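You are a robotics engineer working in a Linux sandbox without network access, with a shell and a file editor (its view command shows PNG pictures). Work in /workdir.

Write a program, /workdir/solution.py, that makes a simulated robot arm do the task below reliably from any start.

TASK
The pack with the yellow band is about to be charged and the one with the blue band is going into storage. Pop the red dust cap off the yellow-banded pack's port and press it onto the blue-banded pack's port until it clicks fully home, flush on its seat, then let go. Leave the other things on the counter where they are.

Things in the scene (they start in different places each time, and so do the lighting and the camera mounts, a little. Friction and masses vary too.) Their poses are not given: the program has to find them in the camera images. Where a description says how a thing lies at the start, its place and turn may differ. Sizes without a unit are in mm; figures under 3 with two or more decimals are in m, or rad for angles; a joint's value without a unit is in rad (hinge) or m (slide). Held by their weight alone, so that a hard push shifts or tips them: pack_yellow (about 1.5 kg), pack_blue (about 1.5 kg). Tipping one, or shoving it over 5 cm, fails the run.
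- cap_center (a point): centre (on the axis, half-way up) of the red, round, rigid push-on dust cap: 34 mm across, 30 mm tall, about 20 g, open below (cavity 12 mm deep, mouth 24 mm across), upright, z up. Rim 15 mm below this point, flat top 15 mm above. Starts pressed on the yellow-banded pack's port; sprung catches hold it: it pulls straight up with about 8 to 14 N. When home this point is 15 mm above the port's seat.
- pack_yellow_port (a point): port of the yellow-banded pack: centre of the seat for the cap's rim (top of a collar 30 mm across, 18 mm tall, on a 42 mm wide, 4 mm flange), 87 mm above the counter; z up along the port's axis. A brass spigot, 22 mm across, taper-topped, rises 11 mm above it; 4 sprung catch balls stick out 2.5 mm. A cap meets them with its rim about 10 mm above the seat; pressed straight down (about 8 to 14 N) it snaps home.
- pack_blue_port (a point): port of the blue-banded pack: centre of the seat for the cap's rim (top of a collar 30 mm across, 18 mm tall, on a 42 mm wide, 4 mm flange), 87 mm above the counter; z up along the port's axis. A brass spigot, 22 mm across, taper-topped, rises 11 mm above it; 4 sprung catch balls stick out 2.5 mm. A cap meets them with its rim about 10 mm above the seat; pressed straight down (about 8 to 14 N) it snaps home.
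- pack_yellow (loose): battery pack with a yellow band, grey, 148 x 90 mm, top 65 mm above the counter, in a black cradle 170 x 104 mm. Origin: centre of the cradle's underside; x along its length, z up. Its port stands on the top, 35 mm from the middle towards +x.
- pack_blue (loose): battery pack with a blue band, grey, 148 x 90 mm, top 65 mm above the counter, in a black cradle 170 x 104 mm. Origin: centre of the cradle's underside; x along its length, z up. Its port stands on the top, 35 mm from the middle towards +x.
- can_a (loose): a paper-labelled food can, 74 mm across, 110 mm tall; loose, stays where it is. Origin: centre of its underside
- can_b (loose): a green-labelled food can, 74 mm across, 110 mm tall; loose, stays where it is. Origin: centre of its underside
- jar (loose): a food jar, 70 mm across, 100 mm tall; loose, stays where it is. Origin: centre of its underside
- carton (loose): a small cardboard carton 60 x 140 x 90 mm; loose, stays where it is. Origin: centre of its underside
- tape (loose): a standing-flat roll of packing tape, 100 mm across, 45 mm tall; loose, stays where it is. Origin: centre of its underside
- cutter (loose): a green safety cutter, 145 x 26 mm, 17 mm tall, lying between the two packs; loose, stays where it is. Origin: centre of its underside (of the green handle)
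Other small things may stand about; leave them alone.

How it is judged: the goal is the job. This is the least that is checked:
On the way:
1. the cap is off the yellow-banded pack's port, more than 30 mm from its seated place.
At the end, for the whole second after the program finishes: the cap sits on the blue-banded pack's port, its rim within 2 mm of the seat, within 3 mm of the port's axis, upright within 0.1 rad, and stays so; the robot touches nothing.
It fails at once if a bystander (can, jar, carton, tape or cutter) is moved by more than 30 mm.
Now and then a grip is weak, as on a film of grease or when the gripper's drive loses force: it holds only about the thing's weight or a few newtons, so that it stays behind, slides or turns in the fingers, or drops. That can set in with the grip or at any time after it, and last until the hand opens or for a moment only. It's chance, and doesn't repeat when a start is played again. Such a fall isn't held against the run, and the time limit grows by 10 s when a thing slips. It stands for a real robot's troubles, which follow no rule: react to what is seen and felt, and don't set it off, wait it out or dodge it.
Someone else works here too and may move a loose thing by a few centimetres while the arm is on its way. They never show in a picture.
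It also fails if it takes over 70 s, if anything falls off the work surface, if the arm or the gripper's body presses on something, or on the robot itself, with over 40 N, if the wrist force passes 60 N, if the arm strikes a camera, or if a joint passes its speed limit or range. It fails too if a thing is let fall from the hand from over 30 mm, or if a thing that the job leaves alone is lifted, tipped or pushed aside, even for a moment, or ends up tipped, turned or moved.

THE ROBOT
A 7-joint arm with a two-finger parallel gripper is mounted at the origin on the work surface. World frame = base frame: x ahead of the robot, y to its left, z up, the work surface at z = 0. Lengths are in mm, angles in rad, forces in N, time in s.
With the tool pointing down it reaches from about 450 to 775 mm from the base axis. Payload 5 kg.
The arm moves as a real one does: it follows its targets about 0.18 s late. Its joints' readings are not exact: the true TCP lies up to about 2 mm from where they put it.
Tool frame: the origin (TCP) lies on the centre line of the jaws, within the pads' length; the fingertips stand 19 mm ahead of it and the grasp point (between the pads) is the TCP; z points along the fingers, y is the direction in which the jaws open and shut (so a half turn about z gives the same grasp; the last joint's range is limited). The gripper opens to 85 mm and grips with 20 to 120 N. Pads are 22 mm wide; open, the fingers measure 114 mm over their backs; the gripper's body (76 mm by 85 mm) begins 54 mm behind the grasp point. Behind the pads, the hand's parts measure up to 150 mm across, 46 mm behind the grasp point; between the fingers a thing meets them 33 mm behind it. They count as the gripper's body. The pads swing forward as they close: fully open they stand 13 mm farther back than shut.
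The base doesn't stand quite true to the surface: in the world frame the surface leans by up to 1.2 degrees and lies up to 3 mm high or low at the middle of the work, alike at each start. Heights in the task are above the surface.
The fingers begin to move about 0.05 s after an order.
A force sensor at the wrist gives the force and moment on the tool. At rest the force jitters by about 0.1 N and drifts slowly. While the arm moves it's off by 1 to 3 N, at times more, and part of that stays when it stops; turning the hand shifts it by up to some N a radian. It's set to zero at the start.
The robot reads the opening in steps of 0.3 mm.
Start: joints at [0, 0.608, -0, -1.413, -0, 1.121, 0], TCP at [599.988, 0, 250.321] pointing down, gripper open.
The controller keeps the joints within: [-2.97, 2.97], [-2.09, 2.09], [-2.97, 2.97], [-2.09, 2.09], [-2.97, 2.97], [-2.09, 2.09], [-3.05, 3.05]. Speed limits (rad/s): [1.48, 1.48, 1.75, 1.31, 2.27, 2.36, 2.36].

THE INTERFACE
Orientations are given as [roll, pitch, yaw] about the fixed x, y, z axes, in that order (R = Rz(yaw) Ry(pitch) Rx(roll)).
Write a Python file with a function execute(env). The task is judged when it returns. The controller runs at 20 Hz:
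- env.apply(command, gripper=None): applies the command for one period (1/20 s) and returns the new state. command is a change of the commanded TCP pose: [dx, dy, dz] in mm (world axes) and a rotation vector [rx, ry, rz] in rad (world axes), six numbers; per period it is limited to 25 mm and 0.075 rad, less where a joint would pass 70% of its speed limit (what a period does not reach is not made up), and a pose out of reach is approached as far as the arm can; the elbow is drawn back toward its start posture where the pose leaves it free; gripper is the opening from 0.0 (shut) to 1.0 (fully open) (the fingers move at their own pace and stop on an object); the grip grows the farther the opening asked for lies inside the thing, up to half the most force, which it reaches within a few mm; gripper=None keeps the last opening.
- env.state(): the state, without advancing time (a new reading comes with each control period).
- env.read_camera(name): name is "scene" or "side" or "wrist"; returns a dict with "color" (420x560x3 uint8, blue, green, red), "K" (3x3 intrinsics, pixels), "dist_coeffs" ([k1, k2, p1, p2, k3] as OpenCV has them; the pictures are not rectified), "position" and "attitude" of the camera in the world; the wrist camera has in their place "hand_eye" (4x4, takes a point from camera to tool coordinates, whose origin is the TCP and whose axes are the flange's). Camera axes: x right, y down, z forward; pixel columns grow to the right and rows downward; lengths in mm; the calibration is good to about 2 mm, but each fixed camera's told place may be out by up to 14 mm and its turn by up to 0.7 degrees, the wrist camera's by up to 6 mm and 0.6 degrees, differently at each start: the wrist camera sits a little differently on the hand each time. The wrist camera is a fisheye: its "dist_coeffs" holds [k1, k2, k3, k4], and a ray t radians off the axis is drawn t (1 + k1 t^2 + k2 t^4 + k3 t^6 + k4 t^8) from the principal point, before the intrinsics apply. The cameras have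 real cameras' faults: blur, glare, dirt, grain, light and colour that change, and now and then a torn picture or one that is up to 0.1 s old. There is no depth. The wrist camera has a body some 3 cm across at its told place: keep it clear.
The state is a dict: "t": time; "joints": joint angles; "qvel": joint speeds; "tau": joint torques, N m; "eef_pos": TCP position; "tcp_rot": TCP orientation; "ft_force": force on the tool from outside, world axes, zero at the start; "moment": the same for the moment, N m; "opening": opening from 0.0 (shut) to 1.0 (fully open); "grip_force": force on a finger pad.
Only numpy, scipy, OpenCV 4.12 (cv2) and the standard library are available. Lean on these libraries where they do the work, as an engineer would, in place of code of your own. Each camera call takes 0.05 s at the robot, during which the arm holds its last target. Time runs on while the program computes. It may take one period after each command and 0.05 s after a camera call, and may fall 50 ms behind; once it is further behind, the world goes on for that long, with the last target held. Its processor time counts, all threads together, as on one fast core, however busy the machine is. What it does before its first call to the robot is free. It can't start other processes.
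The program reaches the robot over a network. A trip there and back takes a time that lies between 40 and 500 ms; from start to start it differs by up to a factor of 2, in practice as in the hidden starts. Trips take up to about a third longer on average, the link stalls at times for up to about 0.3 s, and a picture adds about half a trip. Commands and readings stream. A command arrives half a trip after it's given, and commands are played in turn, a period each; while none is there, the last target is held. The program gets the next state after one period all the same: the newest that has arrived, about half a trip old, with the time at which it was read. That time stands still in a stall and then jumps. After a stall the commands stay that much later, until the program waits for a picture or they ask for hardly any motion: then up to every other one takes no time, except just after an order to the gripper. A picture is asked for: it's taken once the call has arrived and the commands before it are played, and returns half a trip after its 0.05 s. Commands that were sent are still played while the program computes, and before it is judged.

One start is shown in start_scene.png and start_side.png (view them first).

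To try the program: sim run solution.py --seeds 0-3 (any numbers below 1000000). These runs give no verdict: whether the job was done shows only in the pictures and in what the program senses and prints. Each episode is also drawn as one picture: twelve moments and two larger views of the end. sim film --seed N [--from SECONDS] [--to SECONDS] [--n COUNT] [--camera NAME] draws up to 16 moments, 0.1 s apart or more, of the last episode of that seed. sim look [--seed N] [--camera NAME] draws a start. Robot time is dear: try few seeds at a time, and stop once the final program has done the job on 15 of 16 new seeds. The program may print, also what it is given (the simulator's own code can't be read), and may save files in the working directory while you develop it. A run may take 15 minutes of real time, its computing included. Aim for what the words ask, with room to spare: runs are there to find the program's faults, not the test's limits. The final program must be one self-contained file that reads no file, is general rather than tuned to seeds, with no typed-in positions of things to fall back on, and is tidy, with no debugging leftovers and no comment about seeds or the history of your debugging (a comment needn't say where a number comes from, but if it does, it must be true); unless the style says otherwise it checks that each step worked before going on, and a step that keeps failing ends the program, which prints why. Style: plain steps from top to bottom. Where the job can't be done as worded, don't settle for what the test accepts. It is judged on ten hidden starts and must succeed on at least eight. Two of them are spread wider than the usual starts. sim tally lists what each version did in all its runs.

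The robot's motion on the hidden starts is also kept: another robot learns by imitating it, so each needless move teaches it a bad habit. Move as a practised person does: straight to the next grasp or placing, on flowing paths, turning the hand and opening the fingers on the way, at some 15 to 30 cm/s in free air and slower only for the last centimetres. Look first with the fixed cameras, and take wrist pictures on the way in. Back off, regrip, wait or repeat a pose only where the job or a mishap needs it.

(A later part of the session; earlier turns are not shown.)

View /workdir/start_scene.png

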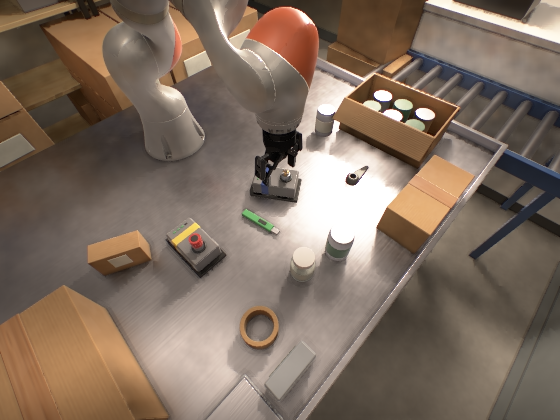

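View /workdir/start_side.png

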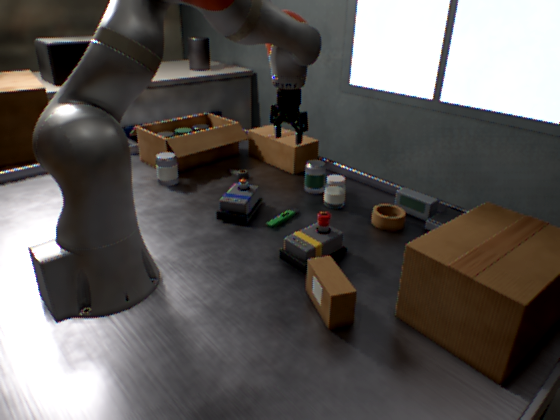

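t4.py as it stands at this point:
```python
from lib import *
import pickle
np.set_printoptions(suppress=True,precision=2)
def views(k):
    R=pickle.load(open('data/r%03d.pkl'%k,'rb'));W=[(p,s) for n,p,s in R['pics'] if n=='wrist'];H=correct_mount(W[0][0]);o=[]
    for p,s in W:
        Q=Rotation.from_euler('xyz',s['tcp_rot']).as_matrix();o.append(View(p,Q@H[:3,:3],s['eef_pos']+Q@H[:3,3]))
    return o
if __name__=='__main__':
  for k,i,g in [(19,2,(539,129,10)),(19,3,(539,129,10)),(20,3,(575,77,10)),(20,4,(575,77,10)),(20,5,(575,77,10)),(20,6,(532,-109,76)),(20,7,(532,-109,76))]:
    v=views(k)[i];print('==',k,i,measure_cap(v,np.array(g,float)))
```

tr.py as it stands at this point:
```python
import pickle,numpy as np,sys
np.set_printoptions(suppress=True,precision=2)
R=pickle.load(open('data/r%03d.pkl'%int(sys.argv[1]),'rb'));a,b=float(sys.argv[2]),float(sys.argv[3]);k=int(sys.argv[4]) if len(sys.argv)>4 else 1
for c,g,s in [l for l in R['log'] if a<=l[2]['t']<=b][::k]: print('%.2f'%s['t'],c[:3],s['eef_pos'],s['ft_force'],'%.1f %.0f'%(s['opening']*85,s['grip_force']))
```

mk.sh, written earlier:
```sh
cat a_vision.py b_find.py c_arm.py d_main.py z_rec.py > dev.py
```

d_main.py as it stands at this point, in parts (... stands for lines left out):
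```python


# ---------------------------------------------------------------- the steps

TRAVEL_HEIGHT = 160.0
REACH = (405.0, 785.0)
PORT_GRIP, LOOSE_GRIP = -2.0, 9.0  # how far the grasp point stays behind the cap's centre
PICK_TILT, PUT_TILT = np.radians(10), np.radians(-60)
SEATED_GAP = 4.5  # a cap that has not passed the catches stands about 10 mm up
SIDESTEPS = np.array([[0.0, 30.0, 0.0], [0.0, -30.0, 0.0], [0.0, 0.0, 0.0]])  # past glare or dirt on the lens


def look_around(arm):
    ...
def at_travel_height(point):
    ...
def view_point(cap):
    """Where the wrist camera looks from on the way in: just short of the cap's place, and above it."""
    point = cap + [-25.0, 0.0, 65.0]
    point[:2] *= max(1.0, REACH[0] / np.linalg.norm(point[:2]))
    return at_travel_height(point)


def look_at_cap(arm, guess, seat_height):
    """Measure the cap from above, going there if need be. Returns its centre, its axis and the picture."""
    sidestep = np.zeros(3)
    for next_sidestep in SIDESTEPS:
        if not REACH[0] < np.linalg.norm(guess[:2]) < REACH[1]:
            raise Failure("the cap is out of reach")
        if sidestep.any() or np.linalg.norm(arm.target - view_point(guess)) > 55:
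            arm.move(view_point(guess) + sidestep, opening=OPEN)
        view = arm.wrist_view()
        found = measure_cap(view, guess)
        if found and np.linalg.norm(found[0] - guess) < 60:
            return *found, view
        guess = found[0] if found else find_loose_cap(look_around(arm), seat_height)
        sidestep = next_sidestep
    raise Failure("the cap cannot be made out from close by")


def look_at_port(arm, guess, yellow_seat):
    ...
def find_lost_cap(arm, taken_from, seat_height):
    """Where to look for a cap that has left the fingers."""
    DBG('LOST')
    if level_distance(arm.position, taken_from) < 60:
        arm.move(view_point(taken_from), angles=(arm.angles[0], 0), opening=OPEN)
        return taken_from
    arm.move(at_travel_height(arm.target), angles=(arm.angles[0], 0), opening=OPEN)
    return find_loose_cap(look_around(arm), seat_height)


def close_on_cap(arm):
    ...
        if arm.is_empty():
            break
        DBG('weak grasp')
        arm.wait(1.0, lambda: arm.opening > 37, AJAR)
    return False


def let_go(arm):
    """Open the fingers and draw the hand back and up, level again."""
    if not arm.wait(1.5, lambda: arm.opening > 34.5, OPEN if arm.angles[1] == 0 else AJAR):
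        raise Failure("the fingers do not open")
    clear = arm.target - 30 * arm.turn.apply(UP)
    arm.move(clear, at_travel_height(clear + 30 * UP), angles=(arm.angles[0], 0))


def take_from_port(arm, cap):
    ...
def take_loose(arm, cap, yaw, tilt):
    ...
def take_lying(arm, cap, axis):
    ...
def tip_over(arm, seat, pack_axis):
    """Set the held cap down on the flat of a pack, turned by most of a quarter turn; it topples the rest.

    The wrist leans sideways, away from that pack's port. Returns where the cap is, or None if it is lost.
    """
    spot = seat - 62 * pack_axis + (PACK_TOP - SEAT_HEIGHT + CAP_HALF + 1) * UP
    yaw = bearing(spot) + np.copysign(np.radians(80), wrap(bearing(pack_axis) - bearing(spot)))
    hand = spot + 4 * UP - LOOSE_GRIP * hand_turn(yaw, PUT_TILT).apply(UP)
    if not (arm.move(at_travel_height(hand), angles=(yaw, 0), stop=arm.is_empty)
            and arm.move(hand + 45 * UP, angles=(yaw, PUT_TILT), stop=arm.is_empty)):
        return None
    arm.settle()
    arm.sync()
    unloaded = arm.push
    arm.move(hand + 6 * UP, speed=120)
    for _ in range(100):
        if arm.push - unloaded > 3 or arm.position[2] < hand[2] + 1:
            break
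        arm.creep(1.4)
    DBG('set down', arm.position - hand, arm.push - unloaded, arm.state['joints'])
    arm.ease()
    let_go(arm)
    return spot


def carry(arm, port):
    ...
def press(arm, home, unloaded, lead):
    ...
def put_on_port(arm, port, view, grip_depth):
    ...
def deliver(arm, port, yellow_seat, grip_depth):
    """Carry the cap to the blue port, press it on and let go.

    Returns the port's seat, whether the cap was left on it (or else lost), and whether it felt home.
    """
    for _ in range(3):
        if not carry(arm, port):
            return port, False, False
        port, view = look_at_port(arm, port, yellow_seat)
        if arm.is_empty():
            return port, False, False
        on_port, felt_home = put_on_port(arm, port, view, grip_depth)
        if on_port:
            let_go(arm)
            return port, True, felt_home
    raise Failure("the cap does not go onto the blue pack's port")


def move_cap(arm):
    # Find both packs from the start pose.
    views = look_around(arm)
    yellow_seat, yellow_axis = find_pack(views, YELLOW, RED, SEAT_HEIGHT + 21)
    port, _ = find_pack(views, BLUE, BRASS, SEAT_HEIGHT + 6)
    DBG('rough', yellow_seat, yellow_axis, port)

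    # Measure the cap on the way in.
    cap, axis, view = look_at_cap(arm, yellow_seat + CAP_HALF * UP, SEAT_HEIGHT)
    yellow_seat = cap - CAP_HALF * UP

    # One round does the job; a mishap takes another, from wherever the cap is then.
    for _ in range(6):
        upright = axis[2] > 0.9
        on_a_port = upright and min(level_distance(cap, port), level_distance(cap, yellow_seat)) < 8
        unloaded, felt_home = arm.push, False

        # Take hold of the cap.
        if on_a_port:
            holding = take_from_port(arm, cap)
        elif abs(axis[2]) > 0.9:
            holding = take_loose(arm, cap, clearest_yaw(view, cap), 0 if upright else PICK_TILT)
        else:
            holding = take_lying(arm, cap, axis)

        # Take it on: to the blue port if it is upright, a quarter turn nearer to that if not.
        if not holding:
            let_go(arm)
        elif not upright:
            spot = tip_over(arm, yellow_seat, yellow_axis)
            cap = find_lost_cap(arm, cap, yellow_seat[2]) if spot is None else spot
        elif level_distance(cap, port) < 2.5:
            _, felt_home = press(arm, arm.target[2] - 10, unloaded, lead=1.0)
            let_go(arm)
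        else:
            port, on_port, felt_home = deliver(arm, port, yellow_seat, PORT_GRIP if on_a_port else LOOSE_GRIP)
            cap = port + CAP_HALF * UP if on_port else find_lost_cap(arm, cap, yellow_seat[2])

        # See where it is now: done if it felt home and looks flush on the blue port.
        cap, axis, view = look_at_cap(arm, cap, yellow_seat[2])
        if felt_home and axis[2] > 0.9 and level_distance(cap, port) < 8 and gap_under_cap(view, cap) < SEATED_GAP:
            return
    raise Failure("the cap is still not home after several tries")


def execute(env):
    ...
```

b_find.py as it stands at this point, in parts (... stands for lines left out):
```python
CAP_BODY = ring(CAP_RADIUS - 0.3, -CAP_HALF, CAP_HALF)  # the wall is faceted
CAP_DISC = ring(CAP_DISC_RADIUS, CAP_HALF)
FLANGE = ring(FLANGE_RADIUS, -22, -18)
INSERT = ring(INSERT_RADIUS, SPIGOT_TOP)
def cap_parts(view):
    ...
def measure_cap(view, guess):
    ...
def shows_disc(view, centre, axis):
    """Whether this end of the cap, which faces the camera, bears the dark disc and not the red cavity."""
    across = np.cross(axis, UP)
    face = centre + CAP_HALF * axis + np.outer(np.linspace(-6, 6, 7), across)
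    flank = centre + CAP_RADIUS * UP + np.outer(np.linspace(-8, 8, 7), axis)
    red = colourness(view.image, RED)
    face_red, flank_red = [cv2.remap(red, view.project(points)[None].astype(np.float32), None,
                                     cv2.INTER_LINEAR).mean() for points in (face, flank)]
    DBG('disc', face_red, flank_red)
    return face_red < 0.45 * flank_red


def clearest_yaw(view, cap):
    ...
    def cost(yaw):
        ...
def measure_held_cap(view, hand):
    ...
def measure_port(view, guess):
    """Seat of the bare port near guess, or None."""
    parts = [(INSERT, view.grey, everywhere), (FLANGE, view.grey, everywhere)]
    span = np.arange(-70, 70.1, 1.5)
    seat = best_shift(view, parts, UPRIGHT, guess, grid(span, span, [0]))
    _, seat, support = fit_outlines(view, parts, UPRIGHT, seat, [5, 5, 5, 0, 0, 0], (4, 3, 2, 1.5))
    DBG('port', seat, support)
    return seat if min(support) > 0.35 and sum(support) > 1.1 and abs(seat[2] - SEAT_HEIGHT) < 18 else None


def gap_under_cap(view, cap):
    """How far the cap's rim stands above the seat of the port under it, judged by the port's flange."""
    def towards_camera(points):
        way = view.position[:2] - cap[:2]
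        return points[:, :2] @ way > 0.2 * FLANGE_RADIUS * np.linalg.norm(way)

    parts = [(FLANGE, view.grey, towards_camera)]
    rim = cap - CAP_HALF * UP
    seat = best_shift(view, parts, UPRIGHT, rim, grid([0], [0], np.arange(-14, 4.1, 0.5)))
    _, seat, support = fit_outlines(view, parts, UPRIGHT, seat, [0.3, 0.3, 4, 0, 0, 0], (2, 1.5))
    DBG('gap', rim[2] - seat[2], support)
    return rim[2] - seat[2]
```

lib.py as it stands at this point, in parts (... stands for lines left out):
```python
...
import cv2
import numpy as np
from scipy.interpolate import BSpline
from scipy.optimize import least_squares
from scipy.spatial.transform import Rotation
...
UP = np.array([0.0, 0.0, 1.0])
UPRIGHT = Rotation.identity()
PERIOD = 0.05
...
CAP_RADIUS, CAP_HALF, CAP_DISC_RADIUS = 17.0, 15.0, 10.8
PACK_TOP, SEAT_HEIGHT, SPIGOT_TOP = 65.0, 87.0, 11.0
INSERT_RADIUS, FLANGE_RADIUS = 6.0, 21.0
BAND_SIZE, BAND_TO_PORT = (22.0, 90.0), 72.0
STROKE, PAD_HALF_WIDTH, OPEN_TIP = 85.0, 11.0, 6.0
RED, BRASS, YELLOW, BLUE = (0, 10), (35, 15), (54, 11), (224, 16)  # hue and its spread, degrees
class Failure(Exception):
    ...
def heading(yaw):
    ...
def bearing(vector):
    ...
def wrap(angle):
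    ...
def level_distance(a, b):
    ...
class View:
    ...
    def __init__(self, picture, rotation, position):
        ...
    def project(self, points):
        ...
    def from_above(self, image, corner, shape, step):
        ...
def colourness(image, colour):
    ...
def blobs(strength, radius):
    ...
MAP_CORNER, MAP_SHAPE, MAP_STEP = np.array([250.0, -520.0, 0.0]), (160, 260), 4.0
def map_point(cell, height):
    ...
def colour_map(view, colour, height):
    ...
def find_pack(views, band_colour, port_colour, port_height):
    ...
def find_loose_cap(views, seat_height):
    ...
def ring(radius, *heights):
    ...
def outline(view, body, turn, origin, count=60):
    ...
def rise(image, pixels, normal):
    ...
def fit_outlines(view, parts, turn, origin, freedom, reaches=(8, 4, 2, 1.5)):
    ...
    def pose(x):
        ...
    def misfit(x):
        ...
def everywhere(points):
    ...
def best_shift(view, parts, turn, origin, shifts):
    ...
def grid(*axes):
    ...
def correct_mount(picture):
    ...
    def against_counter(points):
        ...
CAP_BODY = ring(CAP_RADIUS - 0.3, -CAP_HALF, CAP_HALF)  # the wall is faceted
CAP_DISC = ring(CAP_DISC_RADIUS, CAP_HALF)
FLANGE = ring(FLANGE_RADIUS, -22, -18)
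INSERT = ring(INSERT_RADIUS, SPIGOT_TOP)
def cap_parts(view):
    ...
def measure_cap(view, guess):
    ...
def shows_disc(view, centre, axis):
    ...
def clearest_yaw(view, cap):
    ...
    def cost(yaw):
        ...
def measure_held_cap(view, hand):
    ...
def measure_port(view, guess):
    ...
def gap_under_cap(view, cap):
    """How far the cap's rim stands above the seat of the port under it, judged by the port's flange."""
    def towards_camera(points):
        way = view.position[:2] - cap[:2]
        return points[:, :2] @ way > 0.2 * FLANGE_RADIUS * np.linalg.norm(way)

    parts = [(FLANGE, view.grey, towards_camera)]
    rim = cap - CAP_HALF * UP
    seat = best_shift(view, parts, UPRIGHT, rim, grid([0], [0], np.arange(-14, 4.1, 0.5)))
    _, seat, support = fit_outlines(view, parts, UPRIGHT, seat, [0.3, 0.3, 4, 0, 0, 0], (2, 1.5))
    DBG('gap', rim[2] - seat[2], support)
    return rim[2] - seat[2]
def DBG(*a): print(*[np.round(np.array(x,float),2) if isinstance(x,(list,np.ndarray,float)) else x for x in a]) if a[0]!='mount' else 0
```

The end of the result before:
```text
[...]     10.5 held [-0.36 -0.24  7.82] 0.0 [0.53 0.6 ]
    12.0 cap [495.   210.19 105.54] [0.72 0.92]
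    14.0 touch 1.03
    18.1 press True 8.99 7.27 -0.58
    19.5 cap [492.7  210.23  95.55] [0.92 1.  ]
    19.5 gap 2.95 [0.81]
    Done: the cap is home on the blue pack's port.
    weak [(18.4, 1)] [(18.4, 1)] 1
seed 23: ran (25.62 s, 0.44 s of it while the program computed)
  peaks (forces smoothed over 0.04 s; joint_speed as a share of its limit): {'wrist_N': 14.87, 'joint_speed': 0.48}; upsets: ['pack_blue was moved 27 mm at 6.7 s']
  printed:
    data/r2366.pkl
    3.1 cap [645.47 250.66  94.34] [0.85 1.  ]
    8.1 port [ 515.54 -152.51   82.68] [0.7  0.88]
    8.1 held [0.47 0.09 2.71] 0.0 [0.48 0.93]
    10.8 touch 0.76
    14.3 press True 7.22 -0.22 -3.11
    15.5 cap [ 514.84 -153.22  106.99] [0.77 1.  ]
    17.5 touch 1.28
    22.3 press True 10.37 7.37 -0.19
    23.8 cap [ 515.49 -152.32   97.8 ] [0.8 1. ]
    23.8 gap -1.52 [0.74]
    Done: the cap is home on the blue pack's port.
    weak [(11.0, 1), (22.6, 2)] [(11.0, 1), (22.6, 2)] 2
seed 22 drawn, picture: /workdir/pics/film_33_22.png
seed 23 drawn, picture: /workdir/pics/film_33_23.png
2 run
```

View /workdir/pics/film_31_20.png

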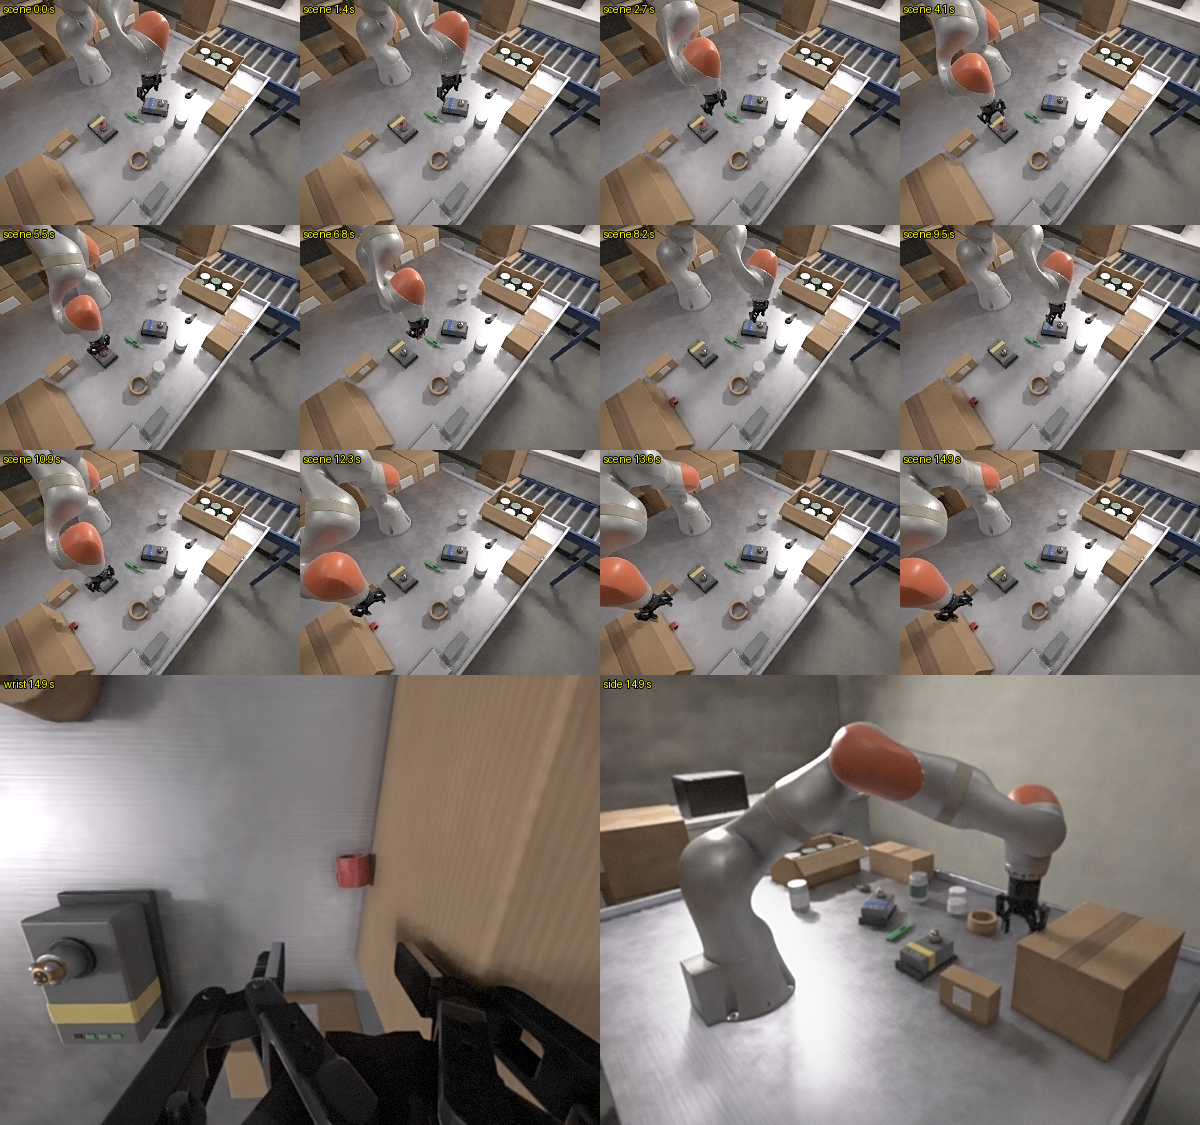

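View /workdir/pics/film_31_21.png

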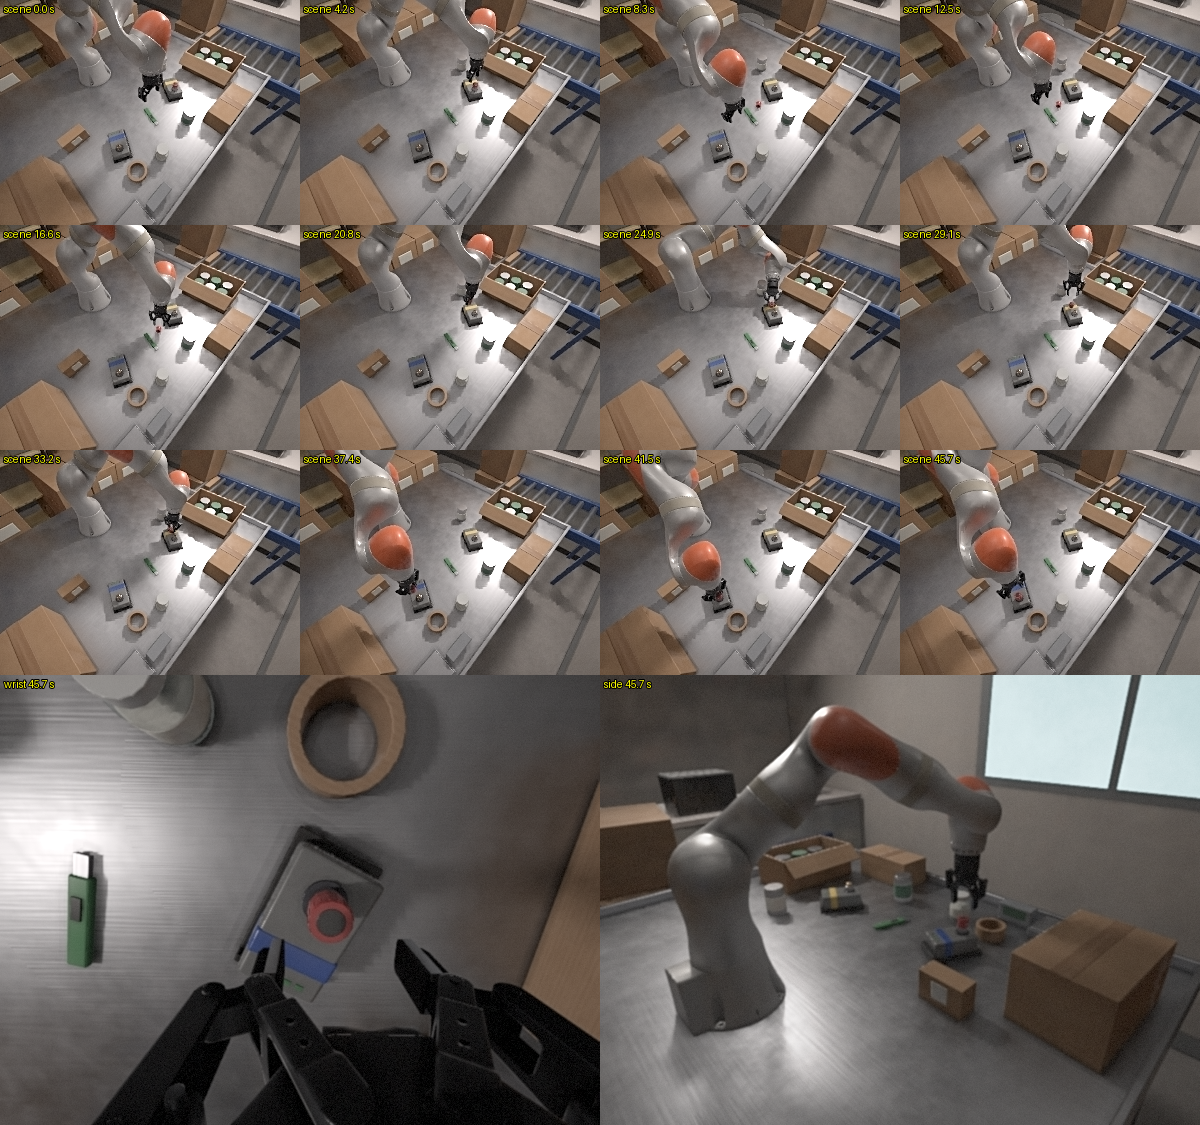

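```bash
cd /workdir; python3 - <<'E'
s=open('d_main.py').read()
s=s.replace('''def look_at_cap(arm, guess, seat_height):''','''def strays(cap, yellow_seat, port):
    """Whether the cap is out of reach, or so far from the packs that taller things may stand by it."""
    between_packs = np.linspace(yellow_seat, port, 30)
    return (np.linalg.norm((between_packs - cap)[:, :2], axis=1).min() > MAX_STRAY
            or not REACH[0] < np.linalg.norm(cap[:2]) < REACH[1])


def look_at_cap(arm, guess, yellow_seat, port):''')
s=s.replace('''        if not REACH[0] < np.linalg.norm(guess[:2]) < REACH[1]:
            raise Failure("the cap is out of reach")''','''        if strays(guess, yellow_seat, port):
            raise Failure("the cap lies where the hand cannot safely follow")''')
s=s.replace("find_loose_cap(look_around(arm), seat_height)\n        sidestep","find_loose_cap(look_around(arm), yellow_seat[2])\n        sidestep")
s=s.replace("yellow_seat + CAP_HALF * UP, SEAT_HEIGHT)","yellow_seat + CAP_HALF * UP, yellow_seat, port)").replace("look_at_cap(arm, cap, yellow_seat[2])","look_at_cap(arm, cap, yellow_seat, port)")
s=s.replace("REACH = (405.0, 785.0)\n","REACH = (405.0, 800.0)\nMAX_STRAY = 170.0\n")
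s=s.replace("and level_distance(cap, port) < 8 and gap_under_cap(view, cap) < SEATED_GAP:","and level_distance(cap, port) < 8 and seat_gap(view, cap, port) < SEATED_GAP:")
open('d_main.py','w').write(s)
s=open('b_find.py').read()
s=s.replace('''def gap_under_cap(view, cap):
    """How far the cap's rim stands above the seat of the port under it, judged by the port's flange."""''','''def seat_gap(view, cap, port):
    """How far the cap's rim stands above the port's seat, as measured earlier and as the flange shows it now."""''')
s=s.replace('''    DBG('gap', rim[2] - seat[2], support)
    return rim[2] - seat[2]''','''    DBG('gap', rim[2] - seat[2], rim[2] - port[2], support)
    return rim[2] - (seat[2] + port[2]) / 2''').replace("    _, seat, support = fit_outlines(view, parts, UPRIGHT, seat, [0.3","    _, seat, support = fit_outlines(view, parts, UPRIGHT, seat, [0.3")
s=s.replace("sum(support) > 1.1 ","sum(support) > 1.15 ")
open('b_find.py','w').write(s)
E
(cat a_vision.py b_find.py; echo "def DBG(*a): print(*[np.round(np.array(x,float),2) if isinstance(x,(list,np.ndarray,float)) else x for x in a]) if a[0]!='mount' else 0") > lib.py; python3 - <<'E'
from t4 import *
for k,i,p in((8644,4,(493.38,210.01,82.86)),(2366,3,(515.54,-152.51,82.68))):
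    v=views(k)[i];p=np.array(p);c,_=measure_cap(v,p+15*UP);print(seat_gap(v,c,p))
R=pickle.load(open('data/r015.pkl','rb'));T=np.array([s['t'] for c,g,s in R['log']]);P=np.array([s['eef_pos'] for c,g,s in R['log']])
t=np.arange(1,13,.2);Q=np.column_stack([np.interp(t,T,p) for p in P.T]);print(np.round(np.linalg.norm(np.diff(Q,axis=0),axis=1)/.2).astype(int))
E
sh mk.sh; cat dev.py z_drop.py > devdrop.py; sim run devdrop.py --seeds 24-27 | grep -v -e mount -e rough
```

```text
cap [494.87 210.17 105.35] [0.7  0.92]
gap 6.1 7.49 [0.78]
6.792472345312589
cap [ 514.8  -153.19  106.92] [0.8 1. ]
gap 11.43 9.24 [0.81]
10.332088167319824
[  0   0   0  24 139 235 278 243 132  25   4   3   5  69 142 123  34   5
   1   1  36 117 172 224 276 294 289 264 193 163  95  22   2   2   1   3
  28 117 139  63  10   3   7   6   5   7   6   7   7   7   5   1   1   0
   1   1  14  93 126]
seed 24: ran (56.43 s, 1.42 s of it while the program computed)
  peaks (forces smoothed over 0.04 s; joint_speed as a share of its limit): {'wrist_N': 16.13, 'joint_speed': 0.64}; upsets: ['pack_blue was moved 35 mm at 6.5 s']
  printed:
    data/r1200.pkl
    3.0 cap [ 653.32 -183.54   97.09] [0.92 1.  ]
    6.7 LOST
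    7.7 loose [ 734.   -120.     11.09] 0.3
    10.2 cap [ 709.88 -207.58  -12.07] [0.28 0.17]
    10.2   fit [ 713.34 -204.48   -0.13] [ 0.97 -0.23  0.  ] [0.9] [0.55 0.83 0.9  0.52 0.5  0.57 0.78]
    11.9 cap [ 712.96 -203.85  -11.02] [0.45 0.1 ]
    11.9   fit [ 714.36 -201.62   -0.18] [0.25 0.97 0.  ] [0.93] [0.47 0.95 0.72 0.9  0.93 0.65 0.92]
    13.6 cap [ 716.55 -201.6     2.02] [0.32 0.08]
    13.6   fit [ 717.7  -199.51   15.4 ] [ 0.98 -0.19  0.  ] [0.83] [0.53 0.77 0.83 0.57 0.7  0.52 0.8 ]
    16.1 cap [ 718.61 -200.19   13.81] [0.52 0.05]
    16.1   fit [ 719.01 -200.37   14.53] [ 0.98 -0.18  0.  ] [0.83] [0.58 0.83 0.3  0.42 0.47 0.47 0.82]
    16.1 disc 0.4234591 0.44919363
    33.7 set down [0.08 0.01 1.93] 3.13 [-1.03  1.21  0.55 -1.36  0.56  1.05 -2.22]
    36.6 cap [ 592.09 -174.7    73.54] [0.67 1.  ]
    44.1 port [657.23 179.77  72.76] [0.37 0.2 ]
    47.0 port [619.37 218.86  81.03] [0.92 0.68]
    47.0 held [ 0.12 -0.2  -7.95] 0.0 [0.63 0.9 ]
    50.1 touch -0.43
    53.1 press True 8.03 6.7 -1.44
    54.5 cap [620.1  219.33  95.89] [0.88 1.  ]
    54.5 gap -1.34 -0.14 [0.81]
    Done: the cap is home on the blue pack's port.
    weak [] [] 0
seed 25: ran (30.02 s, 1.44 s of it while the program computed)
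  peaks (forces smoothed over 0.04 s; joint_speed as a share of its limit): {'wrist_N': 12.36, 'joint_speed': 0.7}
  printed:
    data/r7644.pkl
    2.9 cap [561.32 105.14  96.1 ] [0.9 1. ]
    7.4 port [ 474.25 -281.53   85.07] [1.  0.7]
    7.4 held [-0.18 -0.06  2.33] 0.0 [0.6 0.9]
    11.5 press False 0.0 1.27 2.91
    11.6 held [-0.21 -0.22  9.  ] 0.0 [0.53 0.7 ]
    13.3 cap [ 427.02 -255.2   103.15] [0.13 0.13]
    13.3   fit [ 440.4  -228.34  100.08] [-0.03  1.    0.  ] [0.25] [0.13 0.07 0.08 0.22 0.25 0.1  0.08]
    14.7 loose [ 686.  -100.    10.1] 0.18
    17.0 cap [695.02 -85.34   1.43] [0.38 0.  ]
    17.0   fit [694.61 -84.76   3.54] [0.17 0.99 0.  ] [0.85] [0.45 0.7  0.78 0.8  0.83 0.85 0.73]
    18.8 cap [696.72 -84.64   5.52] [0.48 0.03]
    18.8   fit [696.82 -84.77  11.53] [-0.99  0.15  0.  ] [0.77] [0.57 0.75 0.75 0.62 0.65 0.62 0.77]
    20.8 cap [697.75 -83.46   9.61] [0.52 0.  ]
    20.8   fit [698.37 -84.19  11.47] [ 0.99 -0.15  0.  ] [0.78] [0.58 0.78 0.68 0.6  0.57 0.68 0.77]
    20.8 disc 0.004253037 0.57096064
    26.2 LOST
    28.1 loose [754.  -60.   10.1] 0.36
    Stopped: the cap lies where the hand cannot safely follow.
    weak [(5.8, 14), (5.8, 13), (5.9, 12)] [(12.2, 12), (12.3, 12), (26.2, 0)] 111
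seed 26: ran (52.03 s, 1.07 s of it while the program computed)
  peaks (forces smoothed over 0.04 s; joint_speed as a share of its limit): {'wrist_N': 27.61, 'joint_speed': 0.57}
  printed:
    data/r517.pkl
    3.4 cap [467.41 236.02  96.08] [0.87 1.  ]
    7.1 LOST
    8.0 loose [478.   152.    10.08] 0.84
    10.3 cap [475.62 142.04   8.94] [0.83 0.07]
    10.3   fit [475.82 142.14   9.97] [ 0.  0. -1.] [0.88] [0.88 0.45 0.45 0.52 0.47 0.55 0.55]
    22.5 set down [0.12 0.04 2.38] 4.73 [ 1.5   1.11 -0.61 -1.81 -0.54  0.9   2.43]
    25.3 cap [404.35 225.36  76.32] [0.43 0.03]
    25.3   fit [404.26 224.41  79.05] [-0.6  0.8  0. ] [0.65] [0.4  0.55 0.38 0.58 0.47 0.6  0.65]
    26.9 cap [408.49 221.    86.22] [0.43 0.02]
    26.9   fit [404.81 225.44  77.77] [-0.61  0.79  0.  ] [0.58] [0.42 0.32 0.58 0.65 0.32 0.6  0.58]
    26.9 disc 2.3562263e-08 0.56914127
    35.1 set down [0.11 0.15 0.8 ] 0.83 [ 1.4   1.07 -0.47 -1.8  -0.7   0.97  2.56]
    37.7 cap [406.43 219.45  74.05] [0.75 1.  ]
    43.4 port [ 549.71 -127.37   82.74] [0.87 0.63]
    43.4 held [-0.32 -0.06 -8.42] 0.0 [0.65 0.87]
    46.1 touch -0.17
    48.5 press True 8.9 7.07 -0.65
    50.1 cap [ 549.82 -126.99   97.67] [0.9 1. ]
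    50.1 gap -0.38 -0.07 [0.74]
    Done: the cap is home on the blue pack's port.
    weak [(5.2, 6), (6.7, 1), (7.0, 0)] [(6.7, 1), (7.0, 0), (23.0, 0)] 4
seed 27: ran (71.03 s, 1.55 s of it while the program computed)
  peaks (forces smoothed over 0.04 s; joint_speed as a share of its limit): {'wrist_N': 21.17, 'joint_speed': 0.57}; upsets: ['pack_blue was moved 32 mm at 5.8 s']
  printed:
    data/r8228.pkl
    2.6 cap [571.67 -77.63  96.7 ] [0.93 1.  ]
    6.4 LOST
    7.3 loose [598.  184.   10.7] 0.78
    9.0 cap [591.83 176.37  -7.7 ] [0.55 0.  ]
    9.0   fit [593.37 177.75   4.43] [-0.04  1.    0.  ] [0.82] [0.6  0.77 0.78 0.82 0.82 0.78 0.8 ]
    10.9 cap [596.1  178.58  10.94] [0.57 0.  ]
    10.9   fit [596.58 179.5    8.99] [-0.03  1.    0.  ] [0.78] [0.55 0.33 0.58 0.77 0.78 0.78 0.55]
    10.9 disc 0.25037342 0.56786156
    24.1 set down [ 0.18 -0.1   0.83] 3.58 [-1.09  1.16  0.6  -1.65  0.56  0.96 -2.37]
    26.9 cap [509.02 -94.61  76.36] [0.87 0.1 ]
    26.9   fit [509.05 -95.02  75.44] [ 0.  0. -1.] [0.97] [0.97 0.5  0.37 0.35 0.32 0.37 0.35]
    37.7 set down [ 0.18 -0.07  3.31] 4.49 [-1.08  1.14  0.58 -1.65  0.58  0.97 -2.38]
    40.7 cap [507.29 -99.94  73.77] [0.47 0.  ]
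    40.7   fit [ 506.5  -102.34   75.55] [-0.94  0.33  0.  ] [0.68] [0.4  0.63 0.65 0.62 0.63 0.65 0.68]
    42.7 cap [508.71 -98.33  67.  ] [0.42 0.  ]
    42.7   fit [508.94 -98.04  76.09] [0.36 0.93 0.  ] [0.88] [0.52 0.63 0.65 0.87 0.88 0.35 0.6 ]
    44.6 cap [511.39 -89.96  92.34] [0.38 0.05]
    44.6   fit [507.36 -99.96  76.11] [0.35 0.94 0.  ] [0.65] [0.45 0.4  0.48 0.65 0.65 0.22 0.35]
    44.6 disc 7.19589e-06 0.5917774
    53.4 set down [ 0.09 -0.02  0.96] 0.17 [-1.    1.09  0.48 -1.66  0.68  0.99 -2.45]
    56.0 cap [508.91 -94.36  74.05] [0.82 1.  ]
    62.8 port [575.56 287.5   79.2 ] [0.95 0.62]
    62.8 held [-1.68  0.18 -8.49] 0.0 [0.6  0.98]
    65.4 touch 0.81
    67.6 press True 8.01 6.55 -0.55
    69.1 cap [575.61 287.03  93.67] [0.78 1.  ]
    69.1 gap 2.61 -0.53 [0.86]
    Done: the cap is home on the blue pack's port.
    weak [(4.3, 6), (38.3, 15), (53.8, 0)] [(4.3, 6), (38.3, 15), (53.8, 0)] 3
seed 24 drawn, picture: /workdir/pics/film_37_24.png
seed 25 drawn, picture: /workdir/pics/film_37_25.png
seed 26 drawn, picture: /workdir/pics/film_37_26.png
seed 27 drawn, picture: /workdir/pics/film_37_27.png
4 run
```

```bash
cd /workdir; python3 tr.py 7644 5 6.2 2; python3 tr.py 7644 9.5 13 2; sim film --seed 25 --from 11.6 --to 13.2 --n 16 --camera wrist; python3 - <<'E'
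from t4 import *
R=pickle.load(open('data/r1200.pkl','rb'))
P=R['pics'];W=[(p,s) for n,p,s in P if n=='wrist']
v=views(1200)
vs=[View(p,Rotation.from_euler('xyz',p['attitude']).as_matrix(),p['position']) for n,p,s in P[:2]]+[v[0]]
for x in vs: print(find_pack([(x,1)],BLUE,BRASS,93))
print([(round(s['t'],1),s['eef_pos'].round()) for p,s in W])
cv2.imwrite('v.png',np.hstack([P[0][1]['color'],W[0][0]['color'],W[-4][0]['color']]))
E
```

View /workdir/v.png

```text
5.03 [-0.3  -1.12  8.09] [561.41 105.17  94.58] [-0.19  0.36  0.32] 32.4 59
5.16 [-0.79 -2.96  9.31] [561.08 105.02  97.8 ] [-0.37 -0.06 -8.06] 32.4 60
5.26 [-2.22 -8.29  7.07] [561.17 104.87 104.92] [-0.66  0.18  0.44] 32.4 61
5.36 [ -3.22 -12.     0.  ] [561.02 104.11 115.85] [ 0.03  0.33 -1.88] 32.4 61
5.46 [ -3.47 -12.93   0.  ] [560.52 101.89 130.34] [ 1.42  0.44 -2.05] 32.4 61
5.55 [ -3.66 -13.64   0.  ] [559.21  96.55 145.37] [0.08 1.73 1.48] 32.4 61
5.65 [ -3.79 -14.13   0.  ] [556.01  83.58 157.94] [-0.54  0.74  2.84] 32.4 61
5.76 [ -3.86 -14.4    0.  ] [550.88  64.01 163.94] [1.13 1.   1.03] 33.5 14
5.86 [ -3.88 -14.46   0.  ] [544.92  41.4  165.91] [-0.88  1.7   0.84] 33.5 12
5.93 [ -3.83 -14.29   0.  ] [539.95  22.44 166.51] [-0.96  2.17 -0.3 ] 33.5 12
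6.02 [ -3.73 -13.91   0.  ] [534.07   0.11 166.8 ] [-0.87  1.57 -0.06] 33.5 12
6.10 [ -3.57 -13.31   0.  ] [527.94 -23.07 166.92] [-2.31  0.86 -0.78] 33.5 12
9.53 [ 0.   0.  -0.4] [ 474.4  -281.47  110.9 ] [-0.65  0.28  0.25] 33.5 12
9.62 [ 0.   0.  -0.4] [ 474.42 -281.47  110.81] [-0.79 -0.05  0.3 ] 33.5 12
9.72 [ 0.    0.   -0.03] [ 474.43 -281.47  110.76] [-0.57  0.15  0.52] 33.5 12
9.83 [ 0.    0.   -0.06] [ 474.44 -281.48  110.53] [-0.27  0.28  0.16] 33.5 12
9.92 [ 0.    0.   -0.25] [ 474.44 -281.48  110.08] [-0.31 -0.05  0.1 ] 33.5 12
10.03 [ 0.    0.   -0.34] [ 474.44 -281.47  109.33] [-0.5   0.41  0.11] 33.5 12
10.12 [ 0.   0.  -0.4] [ 474.43 -281.47  108.58] [-0.48  0.36  0.01] 33.5 12
10.22 [ 0.   0.  -0.3] [ 474.43 -281.47  108.04] [-0.55  0.17  0.44] 33.5 12
10.33 [ 0.    0.   -0.24] [ 474.43 -281.47  107.59] [-0.47  0.32  0.1 ] 33.5 12
10.40 [ 0.    0.   -0.22] [ 474.44 -281.47  107.28] [-0.35  0.11  0.24] 33.5 12
10.53 [ 0.    0.   -0.23] [ 474.44 -281.48  106.46] [-0.99 -0.26  0.58] 33.5 12
10.62 [ 0.   0.  -0.4] [ 474.45 -281.51  105.86] [-0.48 -0.4   0.87] 33.5 12
10.73 [ 0.    0.   -0.38] [ 474.48 -281.53  105.26] [-0.6  -0.39  1.43] 33.5 12
10.82 [ 0.    0.   -0.26] [ 474.48 -281.54  104.79] [-0.6  -0.12  1.76] 33.5 12
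10.94 [ 0.    0.   -0.28] [ 474.48 -281.54  104.09] [-0.22 -0.38  1.52] 33.5 12
11.03 [ 0.    0.   -0.25] [ 474.48 -281.54  103.5 ] [-0.79 -0.32  1.49] 33.5 12
11.13 [ 0.   0.  -0.4] [ 474.47 -281.53  102.77] [-0.53  0.05  1.23] 33.5 11
11.24 [ 0.    0.   -0.28] [ 474.47 -281.53  102.16] [-0.56 -0.28  1.76] 33.5 11
11.33 [ 0.    0.   -0.29] [ 474.47 -281.53  101.63] [-0.57 -0.11  1.26] 33.5 11
11.43 [ 0.    0.   -0.32] [ 474.47 -281.53  100.99] [-0.47 -0.13  1.55] 33.5 10
11.53 [0.   0.   2.96] [ 474.47 -281.53  100.33] [-0.22 -0.5   1.97] 33.5 12
12.10 [0. 0. 0.] [ 474.43 -281.49  100.76] [-0.53 -0.12 -0.39] 33.2 12
12.19 [0. 0. 0.] [ 474.43 -281.48  100.88] [-0.56  0.11 -0.32] 33.2 12
12.30 [0. 0. 0.] [ 474.43 -281.47  100.93] [-0.61  0.09 -0.34] 33.2 12
12.40 [0.   0.   1.18] [ 474.43 -281.47  100.95] [-0.5  -0.15 -0.11] 45.2 0
12.50 [ 0.   -0.    4.93] [ 474.44 -281.47  100.96] [-0.76  0.07 -0.13] 60.0 0
12.61 [ 0.   -0.    7.01] [ 474.44 -281.47  100.97] [-0.58 -0.03 -0.18] 64.0 0
12.68 [0.   0.   7.43] [ 474.41 -281.45  101.32] [-0.46 -0.02 -0.68] 64.0 0
12.80 [-0.    0.    6.18] [ 474.35 -281.42  106.14] [ 0.37  0.38 -0.48] 64.0 0
12.90 [0.   0.   3.26] [ 474.4  -281.45  115.25] [-0.48 -0.14  0.65] 64.0 0
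12.98 [0. 0. 0.] [ 474.5  -281.5   124.62] [-0.52  0.19 -0.83] 64.0 0
picture: /workdir/pics/part_3_25.png
(array([658., 224.,  87.]), array([ 0.87, -0.5 ,  0.  ]))
(array([650., 232.,  87.]), array([ 0.94, -0.34,  0.  ]))
(array([654., 228.,  87.]), array([0.98, 0.17, 0.  ]))
[(1.1, array([600.,  -0., 250.])), (3.4, array([ 637., -176.,  167.])), (8.1, array([635., 180., 167.])), (10.7, array([ 709., -120.,  160.])), (12.4, array([ 688., -174.,  160.])), (14.0, array([ 668., -119.,  160.])), (16.5, array([ 745., -234.,  160.])), (37.1, array([ 577., -203.,  160.])), (44.6, array([634., 226., 167.])), (45.9, array([634., 226., 167.])), (47.5, array([601., 242., 167.])), (55.0, array([619., 219., 164.]))]
```

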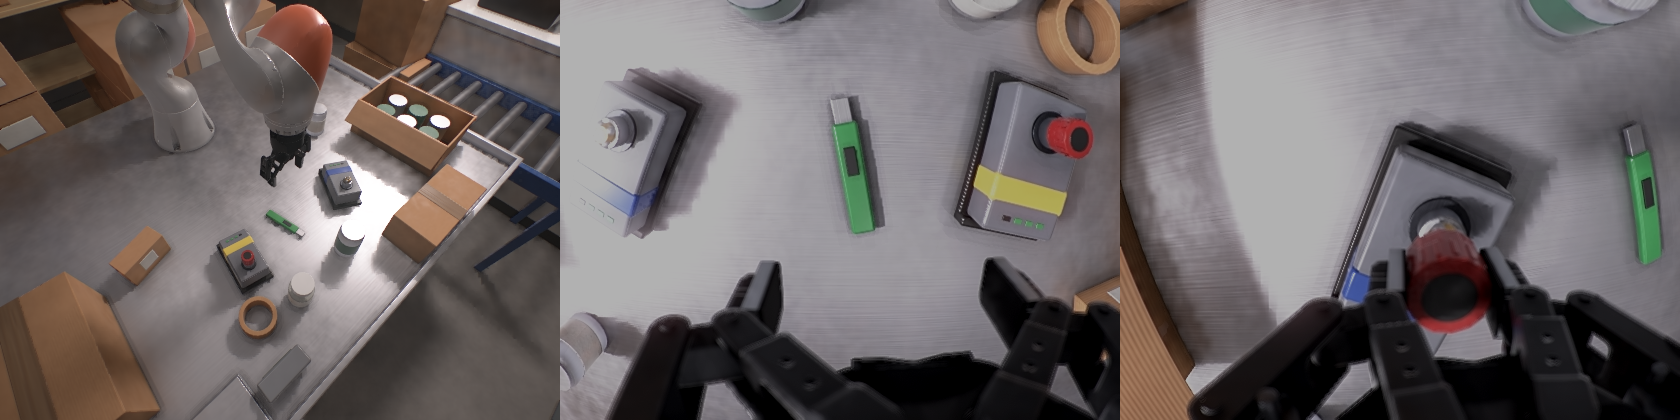

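View /workdir/pics/part_3_25.png

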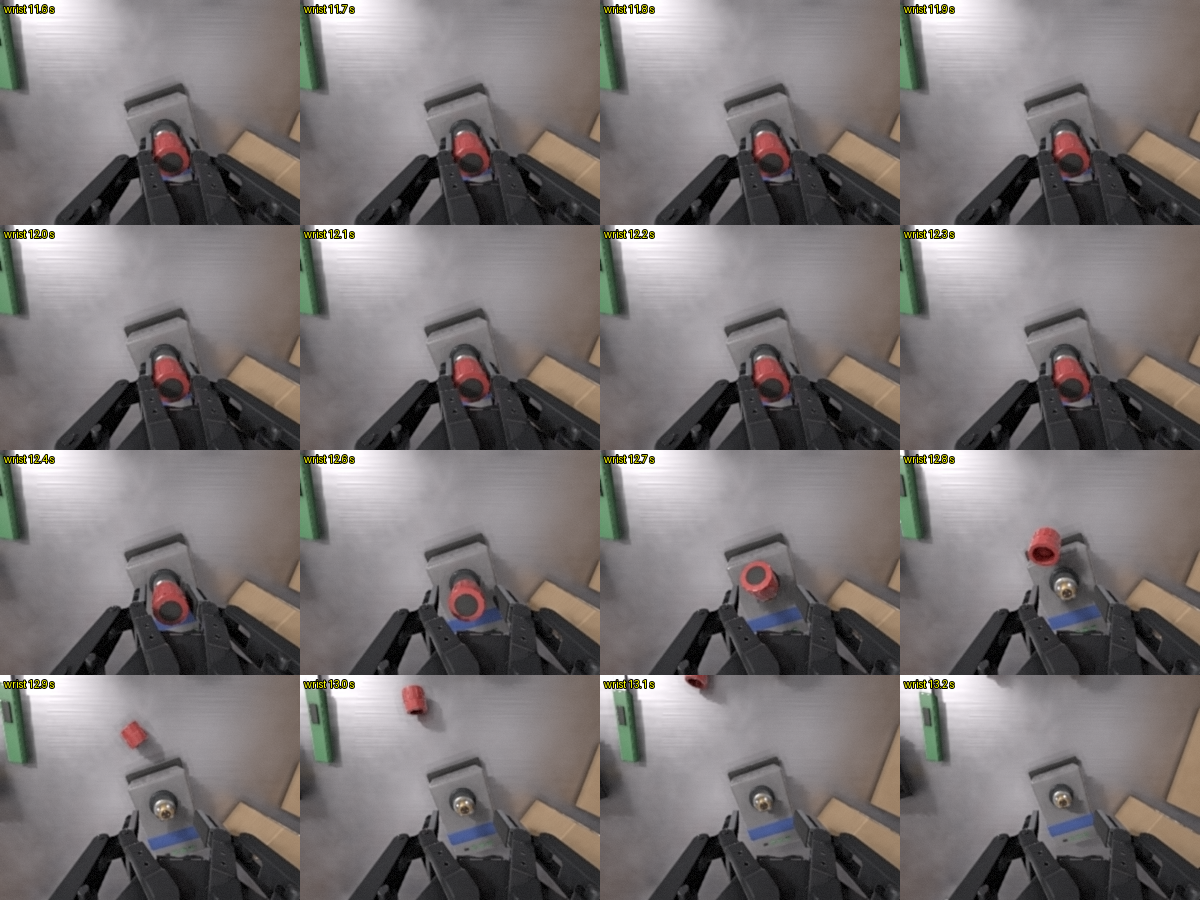

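```bash
cd /workdir; python3 - <<'E'
s=open('d_main.py').read()
s=s.replace("point = cap + [-25.0, 0.0, 65.0]","point = cap + [-40.0, 0.0, 65.0]").replace("view_point(guess)) > 55","view_point(guess)) > 60")
s=s.replace('''def let_go(arm):
    """Open the fingers and draw the hand back and up, level again."""
''','''def let_go(arm, gently=True):
    """Open the fingers and draw the hand back and up, level again.

    A cap that is not held by the catches is let go gently, or the pads flick it over.
    """
    if gently:
        for opening in np.arange(31.0, 36.1, 0.35):
            arm.step(opening=opening)
        arm.wait(0.2)
''')
s=s.replace('''lead=1.0)
            let_go(arm)''','''lead=1.0)
            let_go(arm, gently=not felt_home)''').replace('''        if on_port:
            let_go(arm)''','''        if on_port:
            let_go(arm, gently=not felt_home)''')
open('d_main.py','w').write(s)
s=open('b_find.py').read()
s=s.replace("0.45 * flank_red","0.2 * flank_red")
open('b_find.py','w').write(s)
E
sh mk.sh; cat > z_perch.py <<'E'

def move_cap(arm):
    views = look_around(arm)
    ys, ya = find_pack(views, YELLOW, RED, SEAT_HEIGHT + 21)
    cap, axis, view = look_at_cap(arm, ys + CAP_HALF * UP, ys, ys)
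    seat = cap - 15 * UP
    f = arm.push
    take_from_port(arm, cap)
    home = arm.target.copy()
    for i in range(8):
        arm.move(home + 17 * UP); arm.settle(); arm.wait(.2); f = arm.push
        arm.move(home + [0.3, 0.3, 11.5], opening=32.9)
        for _ in range(100):
            if arm.push - f > 0.9 or arm.position[2] < home[2] + 8: break
            arm.creep(0.9)
        arm.ease(); arm.wait(.4)
        DBG('perch', i, arm.position[2] - home[2], arm.push - f, arm.state['grip_force'])
        let_go(arm, gently=i < 4)
        found = measure_cap(arm.wrist_view(), seat + 25 * UP)
        if not found or found[1][2] < .9 or level_distance(found[0], seat) > 8: print('FELL'); return
        arm.move(home + 42 * UP, home + 9.5 * UP); close_on_cap(arm)
        home[2] += 0
        if arm.state['t'] > 60: return
E
sed -i 's/arm.move(home + 42 \* UP, home + 9.5 \* UP)/arm.move(home + 42 * UP, home + 9.3 * UP)/' z_perch.py; cat dev.py z_perch.py > devperch.py; sim run devperch.py --seeds 25,28 | grep -v -e mount -e rough
```

```text
seed 25: ran (36.68 s, 0.55 s of it while the program computed)
  peaks (forces smoothed over 0.04 s; joint_speed as a share of its limit): {'wrist_N': 44.17, 'joint_speed': 0.31}
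  printed:
    data/r4781.pkl
    2.6 cap [561.33 105.04  95.93] [0.9 1. ]
    6.3 perch 0 14.8 -1.99 21.78
    8.6 cap [560.7  105.81  95.99] [0.85 1.  ]
    12.0 perch 1 15.75 -1.63 24.54
    14.0 cap [560.97 105.83 105.03] [0.77 1.  ]
    19.1 perch 2 9.8 0.54 29.16
    21.1 cap [562.2  105.78 106.25] [0.63 1.  ]
    26.2 perch 3 9.16 1.0 29.35
    28.3 cap [562.85 105.87 106.62] [0.63 1.  ]
    33.2 perch 4 9.57 0.85 29.28
    34.7 cap [495.84 134.55  83.13] [0.2 0.2]
    34.7   fit [531.83 159.36 105.92] [ 0. -0. -1.] [0.25] [0.25 0.17 0.1  0.15 0.22 0.08 0.15]
    FELL
    Done: the cap is home on the blue pack's port.
    weak [(4.5, 6), (5.2, 25), (5.2, 24)] [(27.0, 1), (27.0, 0), (33.5, 7)] 46
seed 28: ran (42.08 s, 0.49 s of it while the program computed)
  peaks (forces smoothed over 0.04 s; joint_speed as a share of its limit): {'wrist_N': 9.66, 'joint_speed': 0.27}
  printed:
    data/r2204.pkl
    3.3 cap [637.32 215.88  96.32] [0.73 1.  ]
    8.4 perch 0 10.04 0.28 28.3
    10.7 cap [637.68 216.65 105.8 ] [0.67 1.  ]
    16.5 perch 1 9.4 0.93 28.45
    18.7 cap [638.25 216.59 106.04] [0.7 1. ]
    24.3 perch 2 9.15 1.63 28.63
    26.5 cap [639.08 216.75 106.52] [0.72 1.  ]
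    32.0 perch 3 9.24 2.4 28.53
    34.2 cap [639.13 216.61 105.59] [0.72 0.93]
    38.3 perch 4 11.77 0.61 28.37
    39.9 cap [737.18 234.07 102.84] [0.17 0.2 ]
    39.9   fit [728.46 239.1  106.52] [0.49 0.87 0.  ] [0.2] [0.17 0.15 0.2  0.2  0.15 0.25 0.27]
    FELL
    Done: the cap is home on the blue pack's port.
    weak [(9.2, 21), (9.2, 10), (9.3, 1)] [(32.8, 10), (32.9, 1), (32.9, 0)] 17
seed 25 drawn, picture: /workdir/pics/film_39_25.png
seed 28 drawn, picture: /workdir/pics/film_39_28.png
2 run
```

```bash
cd /workdir; python3 - <<'E'
import pickle,numpy as np
np.set_printoptions(suppress=True,precision=2)
L=pickle.load(open('data/r4781.pkl','rb'))['log']
i=int(np.argmax([np.linalg.norm(s['ft_force']) for c,g,s in L]))
for c,g,s in L[max(0,i-36):i+8:2]: print('%.2f'%s['t'],c[:3],g,s['eef_pos'],s['ft_force'],'%.1f %.0f'%(s['opening']*85,s['grip_force']))
E
```

```text
4.39 [0. 0. 0.] 0.25882352941176473 [561.23 105.05  94.48] [-0.32  0.05  0.62] 47.1 0
4.48 [0. 0. 0.] 0.25882352941176473 [561.28 105.06  94.13] [-0.68  0.7   3.59] 33.5 6
4.59 [0.   0.   0.94] None [561.43 105.08  94.24] [-2.37 -0.11 11.12] 32.4 59
4.70 [0.   0.   3.32] None [561.43 105.08  94.15] [-1.13 -0.08 -0.19] 32.4 60
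4.78 [0.   0.   3.32] None [561.32 105.06  93.94] [-0.45  0.5   0.28] 32.7 40
4.88 [0.   0.   0.94] None [561.28 105.05  94.01] [-0.49  0.27 -0.09] 32.9 30
4.97 [0. 0. 0.] None [561.22 105.02  95.16] [-0.42 -0.03 -2.57] 32.9 29
5.08 [0. 0. 0.] None [561.2  105.    99.98] [-0.6  -0.88 -2.12] 32.9 27
5.20 [0. 0. 0.] None [561.31 105.01 106.  ] [-1.02 -0.03 -0.83] 32.9 24
5.30 [0. 0. 0.] None [561.33 105.02 108.97] [-0.22 -0.63 -0.84] 32.9 22
5.39 [0. 0. 0.] None [561.3  105.01 110.09] [-0.16 -0.28 -1.92] 32.7 29
5.50 [0. 0. 0.] None [561.27 105.01 110.59] [-0.27 -0.16 -2.18] 32.7 30
5.59 [ 0.1   0.1  -1.89] 0.38705882352941173 [561.26 105.02 110.74] [-0.3  -0.36 -2.02] 32.7 30
5.70 [ 0.05  0.05 -0.86] 0.38705882352941173 [561.26 105.01 110.82] [-0.2  -0.36 -1.67] 32.7 30
5.80 [0. 0. 0.] None [561.26 105.01 110.83] [-0.39 -0.31 -2.02] 32.7 30
5.88 [0. 0. 0.] None [561.31 105.03 110.6 ] [-0.56 -0.01 -0.26] 32.9 22
5.96 [0. 0. 0.] None [561.45 105.15 109.45] [-5.44 -0.62 28.57] 32.9 24
6.10 [0. 0. 0.] None [562.36 105.35 107.81] [-3.75  3.92 34.8 ] 32.9 25
6.14 [0. 0. 0.] None [562.41 105.37 107.41] [-5.69 -1.76 48.02] 32.9 26
6.30 [0. 0. 0.] None [561.91 105.34 107.95] [-0.96 -0.11 -0.55] 32.9 22
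6.39 [0. 0. 0.] 0.36470588235294116 [561.54 105.25 109.28] [-0.   -0.83 -6.24] 32.9 22
6.48 [0. 0. 0.] 0.3729411764705883 [561.46 105.29 110.04] [-0.14 -0.75 -7.24] 32.9 22
```

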